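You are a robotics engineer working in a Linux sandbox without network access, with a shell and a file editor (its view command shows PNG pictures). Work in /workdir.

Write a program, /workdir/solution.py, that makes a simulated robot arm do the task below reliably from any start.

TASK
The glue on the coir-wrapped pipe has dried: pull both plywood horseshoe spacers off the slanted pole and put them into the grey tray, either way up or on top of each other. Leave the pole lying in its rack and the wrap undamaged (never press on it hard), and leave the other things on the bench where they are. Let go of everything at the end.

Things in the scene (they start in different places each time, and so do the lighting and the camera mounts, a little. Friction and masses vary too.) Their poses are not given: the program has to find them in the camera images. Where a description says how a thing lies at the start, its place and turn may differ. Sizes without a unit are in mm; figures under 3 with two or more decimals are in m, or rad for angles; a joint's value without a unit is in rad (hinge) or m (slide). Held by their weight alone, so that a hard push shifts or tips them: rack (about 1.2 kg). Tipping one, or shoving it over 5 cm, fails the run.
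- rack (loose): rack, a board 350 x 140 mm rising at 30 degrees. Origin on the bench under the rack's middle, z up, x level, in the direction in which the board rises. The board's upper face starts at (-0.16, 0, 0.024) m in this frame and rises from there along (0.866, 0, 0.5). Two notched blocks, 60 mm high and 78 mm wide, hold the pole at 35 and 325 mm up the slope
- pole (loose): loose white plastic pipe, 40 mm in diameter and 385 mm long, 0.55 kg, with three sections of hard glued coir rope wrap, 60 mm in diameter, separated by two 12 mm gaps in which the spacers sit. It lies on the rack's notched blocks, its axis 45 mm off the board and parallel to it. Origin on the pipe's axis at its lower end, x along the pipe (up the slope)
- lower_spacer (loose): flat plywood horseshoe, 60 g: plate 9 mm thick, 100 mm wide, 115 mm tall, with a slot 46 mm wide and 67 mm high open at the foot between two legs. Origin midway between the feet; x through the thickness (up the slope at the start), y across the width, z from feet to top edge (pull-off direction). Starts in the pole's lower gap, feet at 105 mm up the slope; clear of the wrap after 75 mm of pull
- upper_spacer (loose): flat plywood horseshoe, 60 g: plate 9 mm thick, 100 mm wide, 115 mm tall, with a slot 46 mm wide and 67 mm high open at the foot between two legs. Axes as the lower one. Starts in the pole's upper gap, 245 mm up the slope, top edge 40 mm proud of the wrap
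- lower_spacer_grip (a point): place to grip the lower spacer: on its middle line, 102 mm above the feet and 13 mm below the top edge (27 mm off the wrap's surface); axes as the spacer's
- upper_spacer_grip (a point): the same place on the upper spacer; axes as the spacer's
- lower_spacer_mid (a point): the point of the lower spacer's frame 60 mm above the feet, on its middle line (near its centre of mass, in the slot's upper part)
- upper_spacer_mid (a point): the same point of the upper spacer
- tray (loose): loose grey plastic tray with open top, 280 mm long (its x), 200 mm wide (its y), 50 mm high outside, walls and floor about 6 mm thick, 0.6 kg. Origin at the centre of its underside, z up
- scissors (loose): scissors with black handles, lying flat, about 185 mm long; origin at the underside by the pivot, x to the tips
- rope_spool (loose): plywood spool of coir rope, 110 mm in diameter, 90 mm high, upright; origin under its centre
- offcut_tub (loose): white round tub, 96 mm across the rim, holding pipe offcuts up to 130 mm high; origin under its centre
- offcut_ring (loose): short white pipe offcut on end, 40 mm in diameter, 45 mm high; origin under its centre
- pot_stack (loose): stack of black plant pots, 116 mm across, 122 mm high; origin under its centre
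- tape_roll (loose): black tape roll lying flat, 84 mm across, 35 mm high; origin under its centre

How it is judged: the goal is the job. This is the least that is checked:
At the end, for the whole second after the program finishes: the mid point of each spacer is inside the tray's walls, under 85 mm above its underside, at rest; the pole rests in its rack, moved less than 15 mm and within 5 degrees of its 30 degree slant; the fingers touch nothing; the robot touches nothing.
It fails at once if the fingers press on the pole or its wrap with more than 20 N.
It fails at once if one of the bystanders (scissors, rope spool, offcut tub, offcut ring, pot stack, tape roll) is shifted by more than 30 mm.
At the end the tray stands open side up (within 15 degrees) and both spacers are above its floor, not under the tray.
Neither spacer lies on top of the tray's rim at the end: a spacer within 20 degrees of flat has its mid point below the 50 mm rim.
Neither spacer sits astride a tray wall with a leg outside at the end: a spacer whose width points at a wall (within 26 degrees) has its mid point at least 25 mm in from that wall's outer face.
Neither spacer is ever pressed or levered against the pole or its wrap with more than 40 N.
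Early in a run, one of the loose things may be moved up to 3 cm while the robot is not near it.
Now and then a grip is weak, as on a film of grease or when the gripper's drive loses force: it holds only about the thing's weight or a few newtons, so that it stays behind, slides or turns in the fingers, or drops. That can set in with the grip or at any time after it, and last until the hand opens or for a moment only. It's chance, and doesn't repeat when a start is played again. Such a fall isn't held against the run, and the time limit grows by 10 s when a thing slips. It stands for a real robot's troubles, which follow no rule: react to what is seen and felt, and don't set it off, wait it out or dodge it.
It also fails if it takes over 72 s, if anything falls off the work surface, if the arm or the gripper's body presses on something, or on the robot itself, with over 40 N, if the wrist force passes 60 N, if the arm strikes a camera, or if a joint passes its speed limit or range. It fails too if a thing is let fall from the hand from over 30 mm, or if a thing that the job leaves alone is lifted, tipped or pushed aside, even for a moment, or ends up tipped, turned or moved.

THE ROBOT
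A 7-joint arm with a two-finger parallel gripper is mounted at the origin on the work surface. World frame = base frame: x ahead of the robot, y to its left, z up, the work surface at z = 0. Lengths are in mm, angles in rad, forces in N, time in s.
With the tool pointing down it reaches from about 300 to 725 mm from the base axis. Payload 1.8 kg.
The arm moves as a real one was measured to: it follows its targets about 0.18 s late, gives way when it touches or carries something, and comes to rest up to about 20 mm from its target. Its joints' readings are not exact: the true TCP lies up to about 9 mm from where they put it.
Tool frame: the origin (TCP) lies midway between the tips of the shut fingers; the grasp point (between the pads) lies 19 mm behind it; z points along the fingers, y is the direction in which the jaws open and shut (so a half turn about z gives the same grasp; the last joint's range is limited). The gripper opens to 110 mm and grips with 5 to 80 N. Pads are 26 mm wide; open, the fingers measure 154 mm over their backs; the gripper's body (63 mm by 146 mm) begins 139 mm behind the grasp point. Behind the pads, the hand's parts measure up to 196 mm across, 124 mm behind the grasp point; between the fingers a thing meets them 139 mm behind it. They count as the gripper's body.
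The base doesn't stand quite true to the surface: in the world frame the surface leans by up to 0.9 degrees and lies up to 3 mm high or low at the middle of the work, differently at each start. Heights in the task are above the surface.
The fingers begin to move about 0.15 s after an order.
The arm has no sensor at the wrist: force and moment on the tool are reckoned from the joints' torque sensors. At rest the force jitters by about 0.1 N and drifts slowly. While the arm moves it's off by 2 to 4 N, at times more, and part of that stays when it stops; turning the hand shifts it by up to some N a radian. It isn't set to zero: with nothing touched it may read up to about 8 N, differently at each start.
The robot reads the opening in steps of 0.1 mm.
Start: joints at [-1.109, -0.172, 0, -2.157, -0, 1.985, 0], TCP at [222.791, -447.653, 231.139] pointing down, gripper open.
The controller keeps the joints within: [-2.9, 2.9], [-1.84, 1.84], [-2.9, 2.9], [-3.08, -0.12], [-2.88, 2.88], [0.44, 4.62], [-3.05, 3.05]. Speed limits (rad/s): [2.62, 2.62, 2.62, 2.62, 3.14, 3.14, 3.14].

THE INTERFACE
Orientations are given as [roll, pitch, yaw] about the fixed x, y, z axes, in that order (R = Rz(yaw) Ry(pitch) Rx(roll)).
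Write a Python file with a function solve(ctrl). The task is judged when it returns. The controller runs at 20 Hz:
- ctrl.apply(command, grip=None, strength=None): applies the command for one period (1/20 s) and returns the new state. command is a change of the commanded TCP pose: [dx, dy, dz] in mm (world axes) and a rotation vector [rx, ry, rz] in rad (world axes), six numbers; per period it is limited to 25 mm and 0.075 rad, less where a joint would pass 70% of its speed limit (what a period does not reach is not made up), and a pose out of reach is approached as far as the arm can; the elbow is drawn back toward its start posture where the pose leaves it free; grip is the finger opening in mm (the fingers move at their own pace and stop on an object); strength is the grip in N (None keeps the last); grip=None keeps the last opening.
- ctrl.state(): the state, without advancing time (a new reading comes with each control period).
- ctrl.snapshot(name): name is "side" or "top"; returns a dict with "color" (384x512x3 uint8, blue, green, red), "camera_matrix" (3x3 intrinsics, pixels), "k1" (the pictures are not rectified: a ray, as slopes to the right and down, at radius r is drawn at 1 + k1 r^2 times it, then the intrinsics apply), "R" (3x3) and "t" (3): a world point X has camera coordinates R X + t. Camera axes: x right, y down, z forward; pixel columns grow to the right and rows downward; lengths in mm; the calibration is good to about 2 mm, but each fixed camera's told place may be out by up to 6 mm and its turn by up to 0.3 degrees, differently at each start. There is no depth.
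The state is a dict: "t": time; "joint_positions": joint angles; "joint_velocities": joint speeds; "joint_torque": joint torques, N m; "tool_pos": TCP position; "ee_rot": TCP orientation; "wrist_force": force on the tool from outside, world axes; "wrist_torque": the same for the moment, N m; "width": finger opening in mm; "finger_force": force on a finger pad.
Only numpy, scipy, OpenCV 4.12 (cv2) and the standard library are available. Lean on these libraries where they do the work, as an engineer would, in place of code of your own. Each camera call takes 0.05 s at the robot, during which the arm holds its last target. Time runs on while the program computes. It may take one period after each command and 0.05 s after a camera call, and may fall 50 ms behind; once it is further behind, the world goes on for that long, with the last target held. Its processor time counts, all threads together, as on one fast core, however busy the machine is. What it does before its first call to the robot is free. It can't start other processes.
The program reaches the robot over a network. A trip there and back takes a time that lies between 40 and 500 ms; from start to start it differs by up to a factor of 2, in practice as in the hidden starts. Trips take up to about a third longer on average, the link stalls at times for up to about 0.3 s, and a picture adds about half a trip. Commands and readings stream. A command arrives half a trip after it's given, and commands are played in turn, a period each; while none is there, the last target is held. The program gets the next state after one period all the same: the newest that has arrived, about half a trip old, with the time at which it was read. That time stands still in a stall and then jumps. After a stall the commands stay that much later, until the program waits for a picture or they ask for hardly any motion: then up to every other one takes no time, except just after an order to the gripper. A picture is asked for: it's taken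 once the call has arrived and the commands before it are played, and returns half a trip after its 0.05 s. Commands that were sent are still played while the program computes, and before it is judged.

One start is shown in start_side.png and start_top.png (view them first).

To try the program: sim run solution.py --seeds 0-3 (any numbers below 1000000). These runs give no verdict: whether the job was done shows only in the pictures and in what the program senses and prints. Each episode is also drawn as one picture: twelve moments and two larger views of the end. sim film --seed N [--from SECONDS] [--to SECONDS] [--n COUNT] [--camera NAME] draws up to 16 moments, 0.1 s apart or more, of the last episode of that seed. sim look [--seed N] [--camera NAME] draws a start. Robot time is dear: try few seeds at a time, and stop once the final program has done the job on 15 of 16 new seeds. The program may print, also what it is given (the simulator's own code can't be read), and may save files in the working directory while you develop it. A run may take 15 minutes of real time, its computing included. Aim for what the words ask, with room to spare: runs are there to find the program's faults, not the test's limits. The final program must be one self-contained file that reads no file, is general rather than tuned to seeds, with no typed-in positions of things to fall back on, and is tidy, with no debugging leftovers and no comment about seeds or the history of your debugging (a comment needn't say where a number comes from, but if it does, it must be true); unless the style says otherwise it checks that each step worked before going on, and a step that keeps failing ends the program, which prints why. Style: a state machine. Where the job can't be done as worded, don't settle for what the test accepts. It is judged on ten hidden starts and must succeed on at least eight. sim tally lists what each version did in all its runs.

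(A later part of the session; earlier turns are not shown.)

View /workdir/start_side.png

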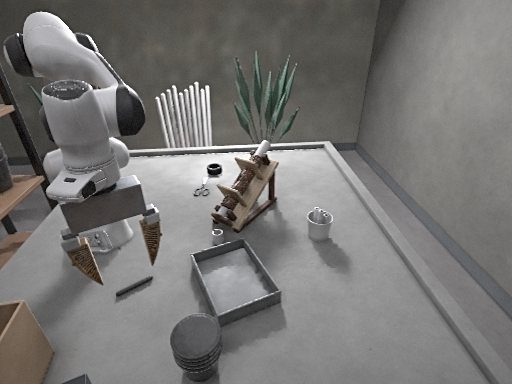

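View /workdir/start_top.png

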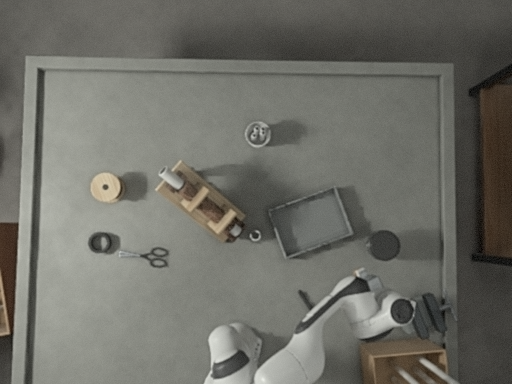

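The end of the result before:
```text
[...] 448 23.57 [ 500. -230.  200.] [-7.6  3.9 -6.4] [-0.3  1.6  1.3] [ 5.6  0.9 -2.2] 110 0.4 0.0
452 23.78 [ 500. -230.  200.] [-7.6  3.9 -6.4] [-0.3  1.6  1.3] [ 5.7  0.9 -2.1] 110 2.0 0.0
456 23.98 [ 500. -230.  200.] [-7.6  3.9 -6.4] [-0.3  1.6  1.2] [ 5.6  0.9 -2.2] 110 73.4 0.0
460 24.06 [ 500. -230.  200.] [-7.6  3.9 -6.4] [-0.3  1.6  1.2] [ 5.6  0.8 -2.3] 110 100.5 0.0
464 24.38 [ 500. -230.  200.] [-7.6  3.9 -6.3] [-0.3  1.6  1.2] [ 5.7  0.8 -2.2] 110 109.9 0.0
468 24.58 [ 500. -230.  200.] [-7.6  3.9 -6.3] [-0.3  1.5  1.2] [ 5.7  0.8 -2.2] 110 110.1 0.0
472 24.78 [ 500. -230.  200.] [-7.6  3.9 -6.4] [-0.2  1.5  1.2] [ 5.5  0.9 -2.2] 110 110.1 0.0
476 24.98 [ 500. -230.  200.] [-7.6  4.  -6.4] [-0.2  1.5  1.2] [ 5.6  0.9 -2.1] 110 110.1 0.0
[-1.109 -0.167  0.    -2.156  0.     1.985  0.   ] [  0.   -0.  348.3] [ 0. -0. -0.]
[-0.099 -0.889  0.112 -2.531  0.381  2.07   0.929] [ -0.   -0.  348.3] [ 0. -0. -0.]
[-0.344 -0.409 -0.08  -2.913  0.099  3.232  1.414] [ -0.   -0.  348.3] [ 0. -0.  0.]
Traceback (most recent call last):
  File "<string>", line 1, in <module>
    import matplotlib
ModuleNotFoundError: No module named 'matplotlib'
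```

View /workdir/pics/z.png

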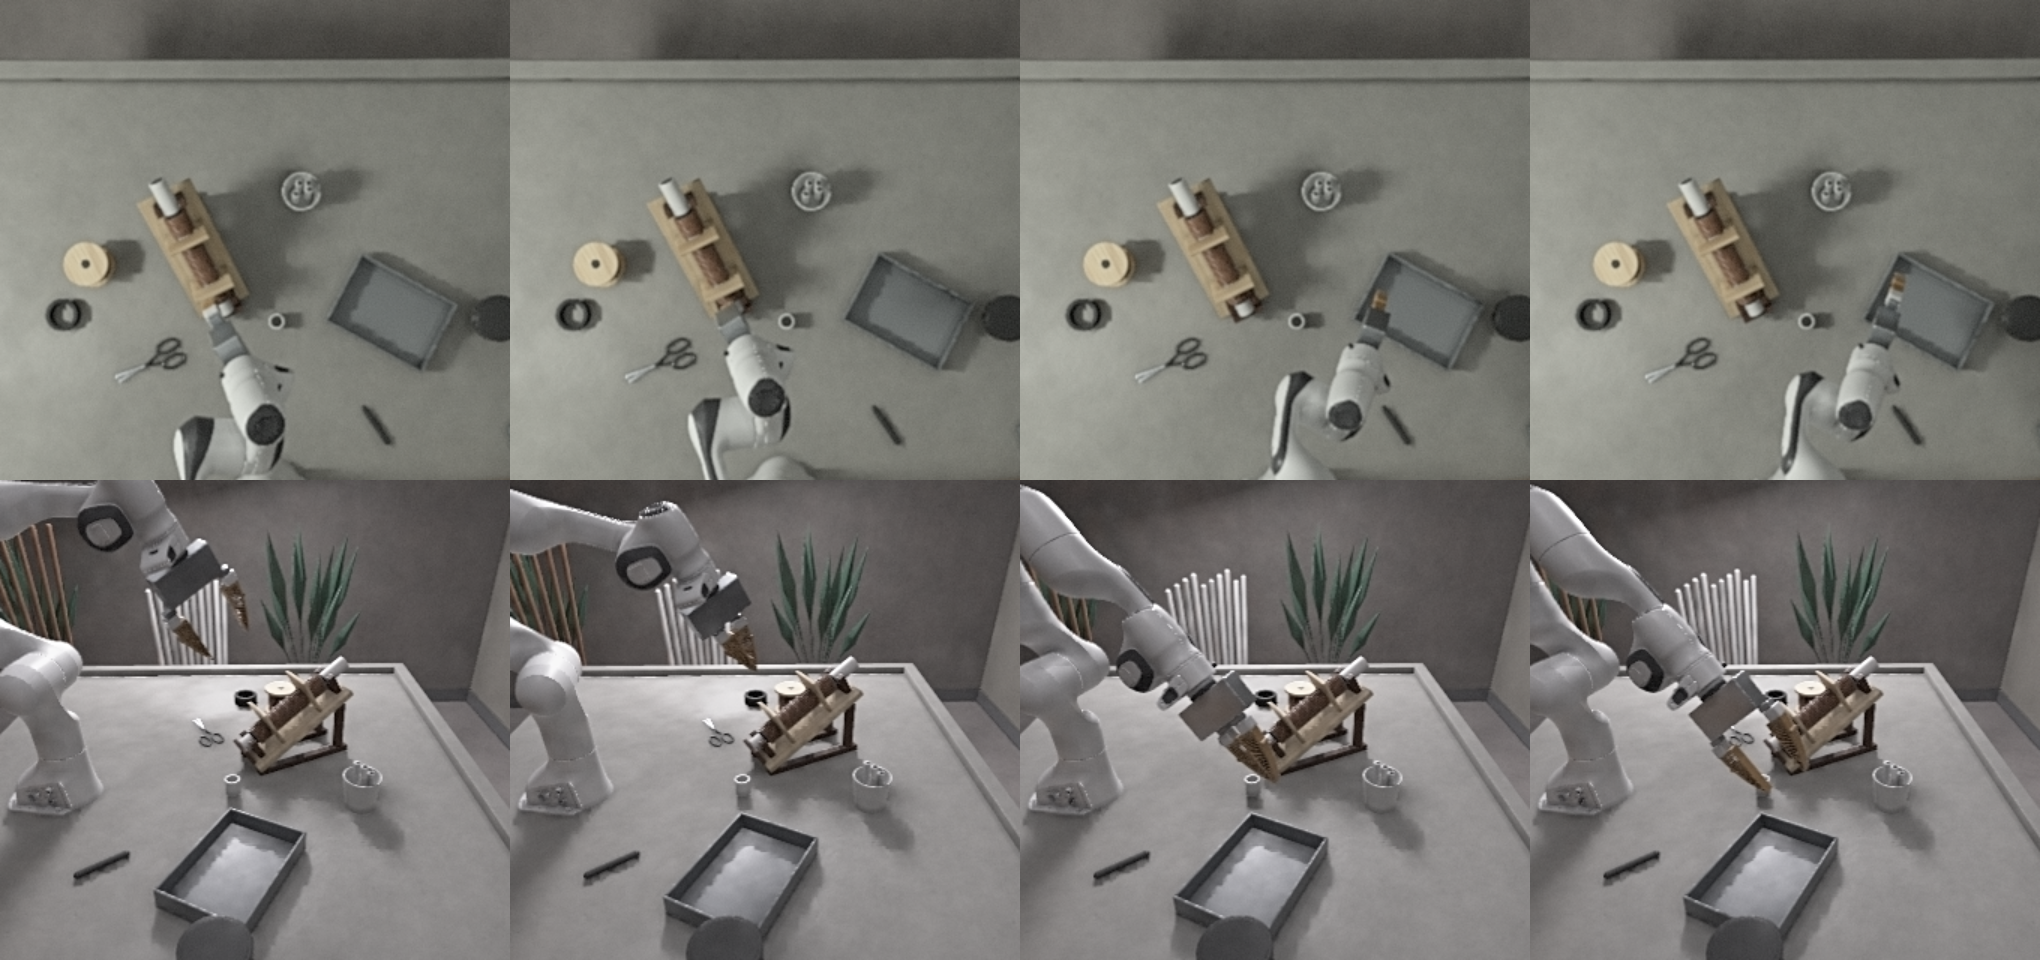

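```bash
cd /workdir; cat > dev/idf.py <<'E'
import pickle,numpy as np,sys
from scipy.spatial.transform import Rotation as Ro
from scipy.optimize import least_squares
np.set_printoptions(precision=4,suppress=True,linewidth=200)
log,pics=pickle.load(open('data/mv.pkl','rb'))
def jac(q):
    T=np.eye(4);Z=[];O=[]
    for a,d,al,t in zip([0,0,0,82.5,-82.5,0,88],[333,0,316,0,384,0,0],np.pi/2*np.array([0,-1,1,1,-1,1,1]),q):
        c,s,ca,sa=np.cos(t),np.sin(t),np.cos(al),np.sin(al)
        T=T@np.array([[c,-s,0,a],[s*ca,c*ca,-sa,-sa*d],[s*sa,c*sa,ca,ca*d],[0,0,0,1]]);Z.append(T[:3,2]);O.append(T[:3,3])
    p=T[:3,3]+348.3*T[:3,2];Z=np.array(Z);O=np.array(O)
    return np.r_[np.cross(Z,p-O).T,Z.T]
q=np.array([l[2]['joint_positions'] for l in log]);J=np.array([jac(x) for x in q])
t=np.array([l[2]['t'] for l in log])
P=np.array([l[0] for l in log]);RV=[Ro.from_rotvec(l[1]) for l in log]
for lag in(6,7,8):
  A=[];b=[];sg=np.zeros(7);idx=[]
  for i in range(12,len(log)-3):
    dq=q[i]-q[i-1]; sg=np.clip(sg+dq/0.002,-1,1)
    s=log[i][2];k=i-lag
    if np.linalg.norm(P[i]-P[k])>35: continue
    e=np.r_[s['tool_pos']-P[k],(Ro.from_euler('xyz',s['ee_rot'])*RV[k].inv()).as_rotvec()]
    W=np.array([1,1,1,250,250,250.])
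    A.append(-J[i]*sg*W[:,None]);b.append(e*W);idx.append(i)
  x,*_=np.linalg.lstsq(np.vstack(A),np.concatenate(b),rcond=None)
  r=np.array(b)-np.array(A)@x
  print(lag,x,np.array(b).std(0),r.std(0))
for i,rr in list(zip(idx,r))[::12]: print(i,rr.round(1))
E
python3 dev/idf.py
```

```text
6 [0.0068 0.0033 0.0051 0.0048 0.0007 0.0218 0.0201] [4.0115 2.5297 2.3782 0.9956 2.9315 0.8082] [2.0126 1.4107 2.8219 1.1335 1.0386 0.6568]
7 [0.006  0.0019 0.0046 0.0047 0.0002 0.0205 0.0198] [3.784  2.3336 2.1754 0.9696 2.9268 0.8337] [1.8869 1.3738 2.6435 1.0432 1.0167 0.7006]
8 [ 0.0054  0.001   0.0042  0.0047 -0.0002  0.0197  0.0194] [3.6448 2.4239 2.3631 0.9484 2.9559 0.9408] [1.8312 1.6672 2.6355 0.9775 1.0048 0.8636]
12 [-0.  -0.1 -0.  -0.  -0.  -0. ]
75 [-0.3  1.9  2.3 -2.1 -0.8  0.2]
87 [-0.6 -1.5  1.6 -0.5 -0.1 -0.6]
99 [-0.9 -1.2  1.4 -0.3  0.2 -0.4]
111 [ 2.9  0.8 -4.4 -0.1 -0.8 -0.6]
130 [-0.7 -0.7 -1.2 -0.1  1.4 -0.1]
142 [-0.9 -0.9  0.2 -0.   1.3 -0.1]
154 [-0.9 -0.8  0.6 -0.   1.4 -0. ]
166 [-0.1 -0.8 -0.3 -0.1  1.9  0. ]
178 [-0.1 -0.7 -0.3 -0.2  2.   0.1]
190 [ 0.9 -0.7 -0.9 -0.3  2.5  0. ]
202 [ 1.  -0.3 -0.8 -0.3  2.2  0. ]
214 [-0.2 -0.8 -1.4 -0.3  2.2  0. ]
226 [-1.3 -0.8 -2.  -0.2  1.8  0. ]
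238 [-1.3 -0.9 -2.  -0.2  1.8 -0. ]
250 [-2.4 -1.  -2.6 -0.1  1.5 -0. ]
262 [-1.8 -1.8 -2.5 -0.2  1.6 -0.2]
274 [ 1.4 -0.6 -0.7 -0.3  1.7 -0.1]
286 [ 1.3 -0.6 -0.8 -0.3  1.9 -0.1]
298 [ 1.3 -0.6 -0.8 -0.3  1.9 -0.1]
310 [ 2.5 -1.  -1.7 -0.5  1.2 -0.4]
322 [-1.8  2.1 -6.4  0.   3.   1.3]
334 [-2.   5.2 -3.7  1.4  2.1  2.6]
346 [-0.2  1.5 -4.7  1.6  1.7  0.3]
358 [ 1.   1.9 -6.4  1.7  1.4  0.2]
370 [ 1.   1.6 -6.5  1.6  1.5 -0. ]
421 [-4.3 -3.6 -0.6 -2.2 -0.3 -1. ]
433 [-3.  -0.2  1.7 -1.6  0.7  1.4]
445 [-3.1 -0.1  1.6 -1.4  0.8  1.2]
457 [-3.1 -0.2  1.6 -1.3  0.7  1. ]
469 [-3.1 -0.2  1.6 -1.2  0.6  0.9]
```

```bash
cd /workdir; cat > dev/vis.py <<'E'
import itertools
import cv2
import numpy as np
from scipy.optimize import approx_fprime, least_squares
from scipy.spatial.transform import Rotation

UP = np.array([0.0, 0.0, 1.0])
SLANT = np.radians(30)

def unit(v):
    return v / np.linalg.norm(v)

def frame(rot=None, pos=(0, 0, 0)):
    T = np.eye(4)
    if rot is not None:
        T[:3, :3] = rot.as_matrix()
    T[:3, 3] = pos
    return T

def on_bench(p):
    return frame(Rotation.from_euler("z", p[2]), (p[0], p[1], 0))

def moved(T, points):
    return np.asarray(points, float) @ T[:3, :3].T + T[:3, 3]

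def box(x, y, z):
    return np.array(list(itertools.product(x, y, z)), float)

def cylinder(x, radius, z):
    a = np.linspace(0, 2 * np.pi, 16, endpoint=False)
    return np.vstack([np.c_[np.full(16, e), radius * np.cos(a), z + radius * np.sin(a)] for e in x])

def facing(x, y, z, eye):
    """The faces of a box that look towards the eye, with the axis of each."""
    spans = [x, y, z]
    for axis, (low, high) in enumerate(spans):
        if not low <= eye[axis] <= high:
            side = (low,) if eye[axis] < low else (high,)
            yield axis, box(*spans[:axis], side, *spans[axis + 1:])

SLOPE = frame(Rotation.from_euler("y", -SLANT), (-160, 0, 24))
G=dict(th=18,p0=12,w0=50,w1=308,bt=8,e0=0,e1=12,eh=60,ew=39,ry=58,rw=12,rh=16,r0=-165,r1=150,lx=120,lw=14,s0=105,s1=245,b1=350,b0=0,bw=70,sh=115)
def rack_shape(eye, seated=(0,1), g=G):
    st=(g['s0'],g['s1'])
    parts = []
    for y in (-g['ry'], g['ry']):
        parts.append(("frame", box((g['r0'], g['r1']), (y - g['rw'], y + g['rw']), (0, g['rh']))))
        parts.append(("frame", box((g['lx']-g['lw'], g['lx']+g['lw']), (y - g['rw'], y + g['rw']), (0, 165))))
    eye = moved(np.linalg.inv(SLOPE), eye)
    board = [(f"board{axis}", face) for axis, face in facing((g['b0'], g['b1']), (-g['bw'], g['bw']), (-g['th'], 0), eye)]
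    bt=g['bt']
    row = [("block", box((g['e0'], g['e1']), (-g['ew'], g['ew']), (0, g['eh']))),
           ("block", box((35-bt, 35+bt), (-39, 39), (0, 60))), ("pipe", cylinder((g['p0'], g['w0']), 20, 45)),
           ("wrap", cylinder((g['w0'], st[0]-6), 30, 45)), 0, ("wrap", cylinder((st[0]+6, st[1]-6), 30, 45)), 1,
           ("wrap", cylinder((st[1]+6, g['w1']), 30, 45)),
           ("block", box((325-bt, 325+bt), (-39, 39), (0, 60))), ("pipe", cylinder((g['w1'], g['p0']+385), 20, 45))]
    groups=[]
    for item in row:
        if item in (0,1):
            s=st[item]
            gr=[("pipe", cylinder((s-6,s+6),20,45))]
            if item in seated: gr+=[(f"spacer{axis}", f) for axis,f in facing((s-4.5,s+4.5),(-50,50),(0,g['sh']),eye)]
            groups.append((s,gr))
        else: groups.append((item[1][:,0].mean(),[item]))
    groups=[(6,groups[0][1]),(35,groups[1][1]+groups[2][1])]+groups[3:-2]+[(325,groups[-2][1]+groups[-1][1])]
    groups.sort(key=lambda a:-abs(a[0]-eye[0]))
    return parts+[(l,moved(SLOPE,v)) for l,v in board+[p for _,gr in groups for p in gr]]

def tray_shape(eye):
    inner, outer = ((-134, 134), (-94, 94)), ((-140, 140), (-100, 100))
    parts = [("floor", box(*inner, (6,)))]
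    for axis in (0, 1):
        for k, wall in enumerate(inner[axis]):
            if (eye[axis] - wall) * wall < 0:
                spans = list(inner); spans[axis] = (wall,)
                parts.append((f"inside{axis}{k}", box(*spans, (6, 50))))
    parts += [(f"outside{axis}", face) for axis, face in facing(*outer, (0, 50), eye) if axis < 2]
    for axis in (0, 1):
        for rim in zip(inner[axis], outer[axis]):
            spans = list(outer); spans[axis] = rim
            parts.append(("rim", box(*spans, (50,))))
    return parts

class View:
    FINE = 3
    def __init__(self, shot):
        self.K, self.k1 = np.asarray(shot["camera_matrix"]), shot["k1"]
        self.R, self.t = np.asarray(shot["R"]), np.asarray(shot["t"])
        self.eye = -self.R.T @ self.t
        lab = cv2.cvtColor(shot["color"].astype(np.float32) / 255, cv2.COLOR_BGR2Lab)
        self.image = cv2.GaussianBlur(lab, (0, 0), 0.6) * np.float32([1, 2, 2])
        self.free = np.ones(lab.shape[:2], bool)

    def project(self, points):
        c = np.asarray(points) @ self.R.T + self.t
        s = c[..., :2] / c[..., 2:]
        s = s * (1 + self.k1 * (s * s).sum(-1, keepdims=True))
        return s * np.diag(self.K)[:2] + self.K[:2, 2]

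    def on_plane(self, pixel, z):
        s = cv2.undistortPoints(np.reshape(pixel, (1, 1, 2)).astype(float), self.K, np.array([self.k1, 0, 0, 0]))
        ray = self.R.T @ np.append(s, 1)
        return self.eye + ray * (z - self.eye[2]) / ray[2]

    def window(self, points, margin):
        px = self.project(points)
        low = np.maximum(px.min(0) - margin, 0).astype(int)
        high = np.minimum(px.max(0) + margin, self.free.shape[::-1]).astype(int)
        return np.s_[low[1]:high[1], low[0]:high[0]]

    def draw(self, parts, T, window):
        """Index of the part seen at each sub-pixel, 0 for none."""
        rows, cols = window
        out = np.zeros(((rows.stop - rows.start) * self.FINE, (cols.stop - cols.start) * self.FINE), np.uint8)
        px = self.project(moved(T, np.vstack([v for _, v in parts])))
        px = np.int32(np.round(((px - (cols.start, rows.start) + 0.5) * self.FINE - 0.5) * 16))
        names = sorted({n for n, _ in parts}); k=0
        for name, v in parts:
            cv2.fillConvexPoly(out, cv2.convexHull(px[k:k+len(v)]), names.index(name) + 1, shift=4); k+=len(v)
        return out

    def soften(self, fine):
        small = cv2.resize(fine, None, fx=1 / self.FINE, fy=1 / self.FINE, interpolation=cv2.INTER_AREA)
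        return cv2.GaussianBlur(small, (0, 0), 0.9)

class Match:
    """A shape drawn over a view, in the colours that the view shows under its parts."""
    def __init__(self, view, shape, T, margin=8):
        self.view = view
        self.parts = shape(moved(np.linalg.inv(T), view.eye))
        self.window = view.window(moved(T, np.vstack([v for _, v in self.parts])), margin)
        self.image, free = view.image[self.window], view.free[self.window]
        index = view.draw(self.parts, T, self.window)
        cover = np.dstack([view.soften(np.float32(index == i)) for i in range(len({n for n,_ in self.parts}) + 1)])
        outside = np.float32((cover[..., 0] > 0.99) & free)
        blur = lambda a: cv2.GaussianBlur(a, (0, 0), 2.5)
        self.ground = (blur(self.image * outside[..., None]) + 1e-3 * np.median(self.image[outside > 0], axis=0)) / (blur(outside)[..., None] + 1e-3)
        A, b = cover[free][:, 1:], (self.image - cover[..., :1] * self.ground)[free]
        mean = A.T @ self.image[free] / (A.sum(0)[:, None] + 1e-6)
        colours = np.linalg.solve(A.T @ A + 2*np.eye(len(mean)), A.T @ b + 2*mean)
        self.palette = np.zeros((256, 1, 4), np.float32)
        self.palette[0, 0, 3] = 1
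        self.palette[1:len(colours) + 1, 0, :3] = colours
        self.used = free & (cv2.dilate(np.uint8(cover[..., 0] < 0.5), np.ones((7, 7), np.uint8)) > 0)

    def picture(self, T):
        index = self.view.draw(self.parts, T, self.window)
        drawn = self.view.soften(cv2.LUT(cv2.merge([index] * 4), self.palette))
        return drawn[..., :3] + drawn[..., 3:] * self.ground

    def error(self, T):
        return (self.picture(T) - self.image)[self.used].ravel().astype(float)

def refine(view, shape, pose, rounds=2, scale=5):
    steps=np.array([2,2,.015])
    for _ in range(rounds):
        m = Match(view, shape, on_bench(pose))
        f = lambda d: m.error(on_bench(pose + d*steps))
        r = least_squares(f, np.zeros(3), lambda d: approx_fprime(d, f, 1.0), loss="soft_l1", f_scale=scale, max_nfev=5, xtol=1e-2, x_scale=4)
        pose = pose + r.x*steps
    return pose, m

def flat_view(view, z, cell=4.0):
    x, y = np.arange(100, 950, cell), np.arange(-750, 750, cell)
    grid = np.dstack([*np.meshgrid(x, y), np.full((len(y), len(x)), z)])
    px = np.float32(view.project(grid))
    return grid, cv2.remap(view.image, px, None, cv2.INTER_LINEAR), cv2.remap(np.float32(view.free), px, None, cv2.INTER_LINEAR) > 0.99

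def find_rack(view):
    grid, im, free = flat_view(view, 130)
    reach = np.hypot(grid[...,0], grid[...,1]); area = free & (reach > 250) & (reach < 850)&(grid[...,0]>200)
    bench = np.median(im[area], axis=0)
    warm = np.clip((im - bench)[..., 1:].sum(-1), 0, 25) * area
    c = grid.reshape(-1, 3)[cv2.GaussianBlur(np.float32(warm), (0, 0), 15).argmax()]
    tint = {"board": (8, 5, 35), "space": (12, 5, 35), "wrap": (-15, 18, 22), "pipe": (25, 0, 0), "block": (-28, 10, 10), "frame": (-28, 10, 10)}
    best = []
    for yaw in np.arange(0, 2 * np.pi, np.pi / 18):
        T = on_bench((c[0], c[1], yaw))
        parts = rack_shape(moved(np.linalg.inv(T), view.eye))
        w = view.window(c+box((-200,200),(-200,200),(0,)), 0); W=view.window(c+box((-200,200),(-200,200),(0,)), 20)
        pal = np.float32([(0, 0, 0)] + [tint[n[:5]] for n in sorted({n for n, _ in parts})])
        tpl = view.soften(pal[view.draw(parts, T, w)])
        sc = cv2.matchTemplate((view.image[W] - bench)*view.free[W][...,None], tpl, cv2.TM_CCOEFF_NORMED)
        _, v, _, loc = cv2.minMaxLoc(sc)
        shift = np.array(loc) + (W[1].start - w[1].start, W[0].start - w[0].start)
        best.append((v, *view.on_plane(view.project(c) + shift, c[2])[:2], yaw))
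    b = max(best)
    return np.array(b[1:]), b[0], max(x[0] for x in best if np.cos(x[3]-b[3])<0)

def find_tray(views):
    field = 0
    for v in views:
        grid, im, free = flat_view(v, 50)
        L = im[..., 0]
        g = cv2.Sobel(L, cv2.CV_32F, 1, 0) / 8 + 1j * cv2.Sobel(L, cv2.CV_32F, 0, 1) / 8
        e = g * g / (np.abs(g) ** 2 + 1.5**2) * cv2.erode(np.uint8(free), np.ones((3, 3)))
        field = field + cv2.GaussianBlur(np.float32(np.dstack([e.real, e.imag])), (0, 0), 1.2)
    best = []; h = 45
    for yaw in np.radians(np.arange(0, 180, 4)):
        tpl = np.zeros((2 * h + 1, 2 * h + 1, 2), np.float32)
        c = moved(on_bench((0, 0, yaw)), [(-137, -97, 0), (137, -97, 0), (137, 97, 0), (-137, 97, 0)])[:, :2] / 4 + h
        for k in range(4):
            a = 2 * (yaw + (k + 1) * np.pi / 2)
            n=40
            for p in np.linspace(c[k], c[(k + 1) % 4], n).round().astype(int): tpl[p[1],p[0]]+=np.array([np.cos(a), np.sin(a)])/(4*n)
        sc = cv2.matchTemplate(field, tpl, cv2.TM_CCORR)
        _, v, _, loc = cv2.minMaxLoc(sc)
        best.append((v, *grid[loc[1] + h, loc[0] + h, :2], yaw))
    b = max(best)
    return np.array(b[1:]), b[0], max(x[0] for x in best if np.hypot(x[1]-b[1],x[2]-b[2])>50 or abs(np.sin(x[3]-b[3]))>.4)

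def show(im):
    return np.uint8(np.clip(cv2.cvtColor(np.float32(im/[1,2,2]),cv2.COLOR_Lab2BGR)*255,0,255))
E
cat > dev/t1.py <<'E'
import sys;sys.path.insert(0,'dev')
from vis import *
import pickle,time
cv2.setNumThreads(1)
np.set_printoptions(precision=2,suppress=True)
rows=[];out={}
for s in range(12):
    d=pickle.load(open(f'data/s{s}.pkl','rb'));V=[View(d['top0']),View(d['side0'])]
    t0=time.time();p,a,b=find_rack(V[0]);t1=time.time()
    R=[refine(v,rack_shape,p,3) for v in V];t2=time.time()
    q,c,e=find_tray(V);t3=time.time()
    Q=[refine(v,tray_shape,q,2,2) for v in V];t4=time.time()
    out[s]=[r[0] for r in R]
    print(s,p,'%.2f %.2f'%(a,b),R[0][0],(R[1][0]-R[0][0])*[1,1,57],'|',q,'%.2f %.2f'%(c,e),(Q[0][0]-q)*[1,1,57],(Q[1][0]-Q[0][0])*[1,1,57],np.diff([t0,t1,t2,t3,t4]))
    if s<4:
      rows.append(np.hstack([cv2.resize(show(x),(400,400),interpolation=cv2.INTER_CUBIC) for pp,m in R for x in(m.image,m.picture(on_bench(pp)))]))
cv2.imwrite('pics/z.png',np.vstack(rows));pickle.dump(out,open('data/poses.pkl','wb'))
E
OMP_NUM_THREADS=1 python3 dev/t1.py
```

View /workdir/pics/z.png

```text
0 [603.21 189.73   0.52] 0.62 0.44 [604.76 191.03   0.46] [-7.07  2.77  0.77] | [ 440.   -310.      1.05] 1.25 0.49 [ 4.87 -5.96  0.97] [-6.89  5.27  0.14] [0.2  0.14 0.24 0.08]
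1 [523.97 269.17   1.05] 0.69 0.47 [524.49 271.08   1.01] [  4.99 -18.56   0.01] | [ 376.   -218.      2.16] 1.01 0.57 [-3.28  6.25  0.55] [ 2.74 -5.89 -0.44] [0.21 0.14 0.25 0.09]
2 [670.85  93.91   0.52] 0.74 0.50 [671.23  93.77   0.5 ] [-6.23  2.23  1.6 ] | [ 492.   -358.      0.77] 1.29 0.56 [ 1.19 -3.92  1.02] [-2.55  3.56 -0.39] [0.21 0.12 0.26 0.08]
3 [582.9   81.92   0.87] 0.64 0.42 [581.51  83.48   0.81] [-0.81 -7.29  1.3 ] | [ 420.   -366.      1.26] 1.20 0.50 [ 1.55 -2.88 -0.94] [ 0.64  2.81 -0.07] [0.2  0.13 0.26 0.08]
4 [602.84 106.08   0.52] 0.71 0.49 [603.82 106.44   0.5 ] [-1.44 -0.77  0.18] | [ 540.   -258.      2.93] 1.15 0.54 [-1.4  -3.74 -1.21] [ 0.95  6.04 -0.24] [0.22 0.13 0.27 0.09]
5 [595.94 278.28   0.7 ] 0.63 0.44 [595.93 278.93   0.62] [-6.17 10.16  1.57] | [ 600.   -282.      1.33] 1.25 0.52 [-3.8   3.68  0.94] [ 2.3  -2.85  0.24] [0.21 0.13 0.26 0.07]
6 [610.67 206.1    0.7 ] 0.62 0.42 [612.71 208.93   0.68] [ 4.34 14.55  0.92] | [ 504.   -294.      1.33] 1.14 0.49 [-0.03 -5.36  1.4 ] [4.34 9.29 0.04] [0.21 0.1  0.24 0.08]
7 [582.76 134.01   0.52] 0.65 0.44 [583.59 135.     0.59] [-6.9   8.76  1.12] | [ 632.   -298.      0.14] 1.23 0.51 [ 3.87 -4.27  1.86] [-5.05  6.92  0.24] [0.2  0.11 0.24 0.08]
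8 [603.3  234.64   0.87] 0.57 0.40 [603.71 236.3    0.92] [-2.14 -9.82  1.09] | [ 516.  -390.     0.7] 1.32 0.51 [-0.38 -3.31 -1.14] [ 0.2   3.66 -0.51] [0.19 0.09 0.23 0.08]
9 [571.95 177.41   0.87] 0.74 0.50 [573.23 176.25   0.92] [-16.57  -1.76   1.3 ] | [ 376.   -350.      1.68] 1.22 0.60 [-1.44 -4.66 -0.6 ] [-3.84  7.96  0.31] [0.18 0.1  0.23 0.08]
10 [658.71 102.05   0.52] 0.71 0.48 [658.11 102.13   0.53] [-1.77 11.79  0.51] | [ 560.   -370.      2.16] 1.31 0.56 [ 1.27 -1.62 -0.39] [-1.31  1.54  0.36] [0.2  0.12 0.23 0.07]
11 [655.22  25.71   0.52] 0.70 0.46 [655.95  27.24   0.48] [ 8.7  -0.23  0.15] | [ 448.   -390.      3.07] 1.15 0.48 [-7.95 -1.46  0.47] [13.49  3.04  0.14] [0.19 0.12 0.23 0.07]
```

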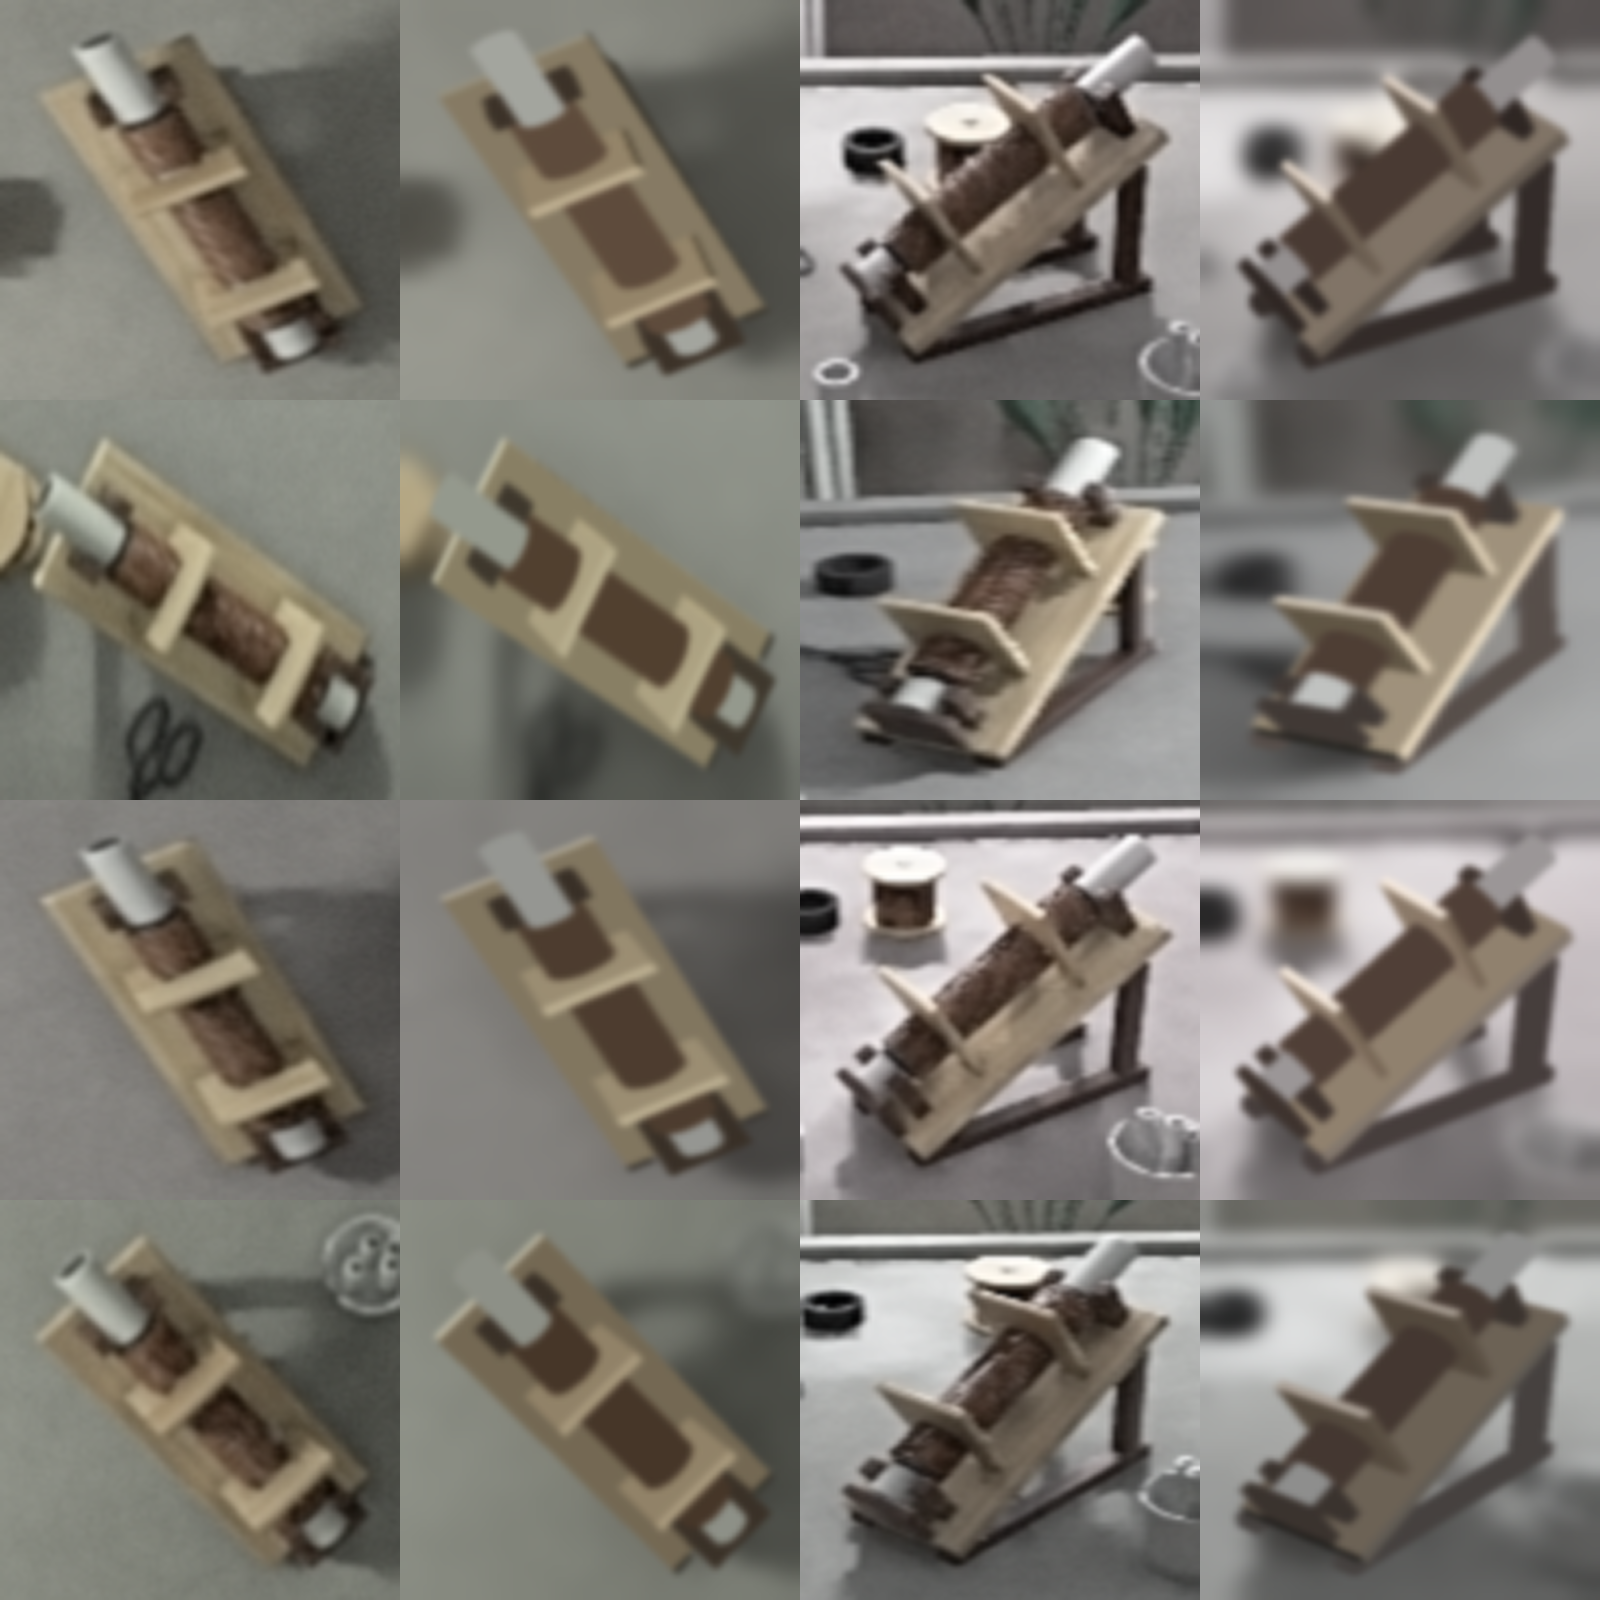

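```bash
cd /workdir; sed -i "s/st\[0\]-6), 30/st[0]-g['ga']), 30/; s/(st\[0\]+6, st\[1\]-6)/(st[0]+g['gb'], st[1]-g['ga'])/; s/(st\[1\]+6, g/(st[1]+g['gb'], g/; s/sh=115)/sh=115,ga=6,gb=6,wr=30)/; s/), 30, 45)/), g['wr'], 45)/g" dev/vis.py
cat > dev/t2.py <<'E'
import sys;sys.path.insert(0,'dev')
from vis import *
import pickle,time
from multiprocessing import Pool
cv2.setNumThreads(1)
np.set_printoptions(precision=2,suppress=True)
poses=pickle.load(open('data/poses.pkl','rb'))
V={s:[View(d['top0']),View(d['side0'])] for s in range(12) for d in[pickle.load(open(f'data/s{s}.pkl','rb'))]}
def cost1(a):
    s,g,ps=a;c=0
    for v,p in zip(V[s],ps):
        m=Match(v,lambda e:rack_shape(e,g=g),on_bench(p))
        m0=Match(v,lambda e:rack_shape(e,g=G),on_bench(p)) if False else None
        m.used[:]=True
        m.ground=GR[s][V[s].index(v)][m.window]
        e=m.error(on_bench(p)); e0=(m.ground-m.image).ravel()
        c+=np.sqrt(1+(e/5)**2).sum()-np.sqrt(1+(e0/5)**2).sum()
    return c
def ref(a):
    s,g,ps=a
    return [refine(v,lambda e:rack_shape(e,g=g),p,2)[0] for v,p in zip(V[s],ps)]
GR={}
for s in V:
    GR[s]=[]
    for v,p in zip(V[s],poses[s]):
        m=Match(v,rack_shape,on_bench(p),16);x=v.image.copy();x[m.window]=m.ground;GR[s].append(x)
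g=dict(G)
with Pool(4) as P:
  for step in(3,2,1,1):
    C=lambda g:sum(P.map(cost1,[(s,g,poses[s]) for s in V]));c=C(g)
    for k in g:
        for sg in(1,-1):
            ok=False
            while True:
                h=dict(g);h[k]+=sg*step;c2=C(h)
                if c2<c-5:g,c,ok=h,c2,True
                else:break
            if ok:break
    poses=dict(zip(V,P.map(ref,[(s,g,poses[s]) for s in V])))
    print(c,g)
for s in V: print((poses[s][1]-poses[s][0])*[1,1,57])
E
time OMP_NUM_THREADS=1 python3 dev/t2.py
```

```text
-327217.89922027884 {'th': 15, 'p0': 9, 'w0': 50, 'w1': 311, 'bt': 8, 'e0': 0, 'e1': 9, 'eh': 57, 'ew': 39, 'ry': 55, 'rw': 6, 'rh': 13, 'r0': -159, 'r1': 147, 'lx': 117, 'lw': 14, 's0': 105, 's1': 245, 'b1': 347, 'b0': 3, 'bw': 70, 'sh': 115, 'ga': 0, 'gb': 6, 'wr': 27}
-330317.83496565965 {'th': 13, 'p0': 9, 'w0': 48, 'w1': 311, 'bt': 8, 'e0': 0, 'e1': 9, 'eh': 57, 'ew': 41, 'ry': 55, 'rw': 8, 'rh': 13, 'r0': -157, 'r1': 147, 'lx': 115, 'lw': 10, 's0': 105, 's1': 245, 'b1': 347, 'b0': 3, 'bw': 70, 'sh': 117, 'ga': 0, 'gb': 4, 'wr': 27}
-332176.81134390994 {'th': 13, 'p0': 9, 'w0': 48, 'w1': 311, 'bt': 7, 'e0': 0, 'e1': 10, 'eh': 57, 'ew': 41, 'ry': 55, 'rw': 10, 'rh': 12, 'r0': -157, 'r1': 147, 'lx': 114, 'lw': 9, 's0': 105, 's1': 246, 'b1': 347, 'b0': 3, 'bw': 69, 'sh': 117, 'ga': 2, 'gb': 4, 'wr': 28}
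-332447.0760856748 {'th': 13, 'p0': 9, 'w0': 47, 'w1': 311, 'bt': 7, 'e0': 0, 'e1': 10, 'eh': 57, 'ew': 41, 'ry': 55, 'rw': 10, 'rh': 12, 'r0': -157, 'r1': 145, 'lx': 114, 'lw': 9, 's0': 105, 's1': 246, 'b1': 347, 'b0': 3, 'bw': 69, 'sh': 117, 'ga': 1, 'gb': 4, 'wr': 28}
[-6.17 -0.8  -0.21]
[  5.02 -21.52   0.39]
[-5.76  0.51  0.68]
[  0.32 -10.63   0.34]
[-0.99 -5.   -0.5 ]
[-3.95  8.05  0.85]
[ 5.55 10.66 -0.15]
[-5.41  6.34  0.28]
[ -1.96 -13.55   0.17]
[-15.13  -3.9    0.59]
[-0.73  9.56  0.2 ]
[ 8.39 -2.7  -0.71]

real	0m9.179s
user	0m29.524s
sys	0m0.533s
```

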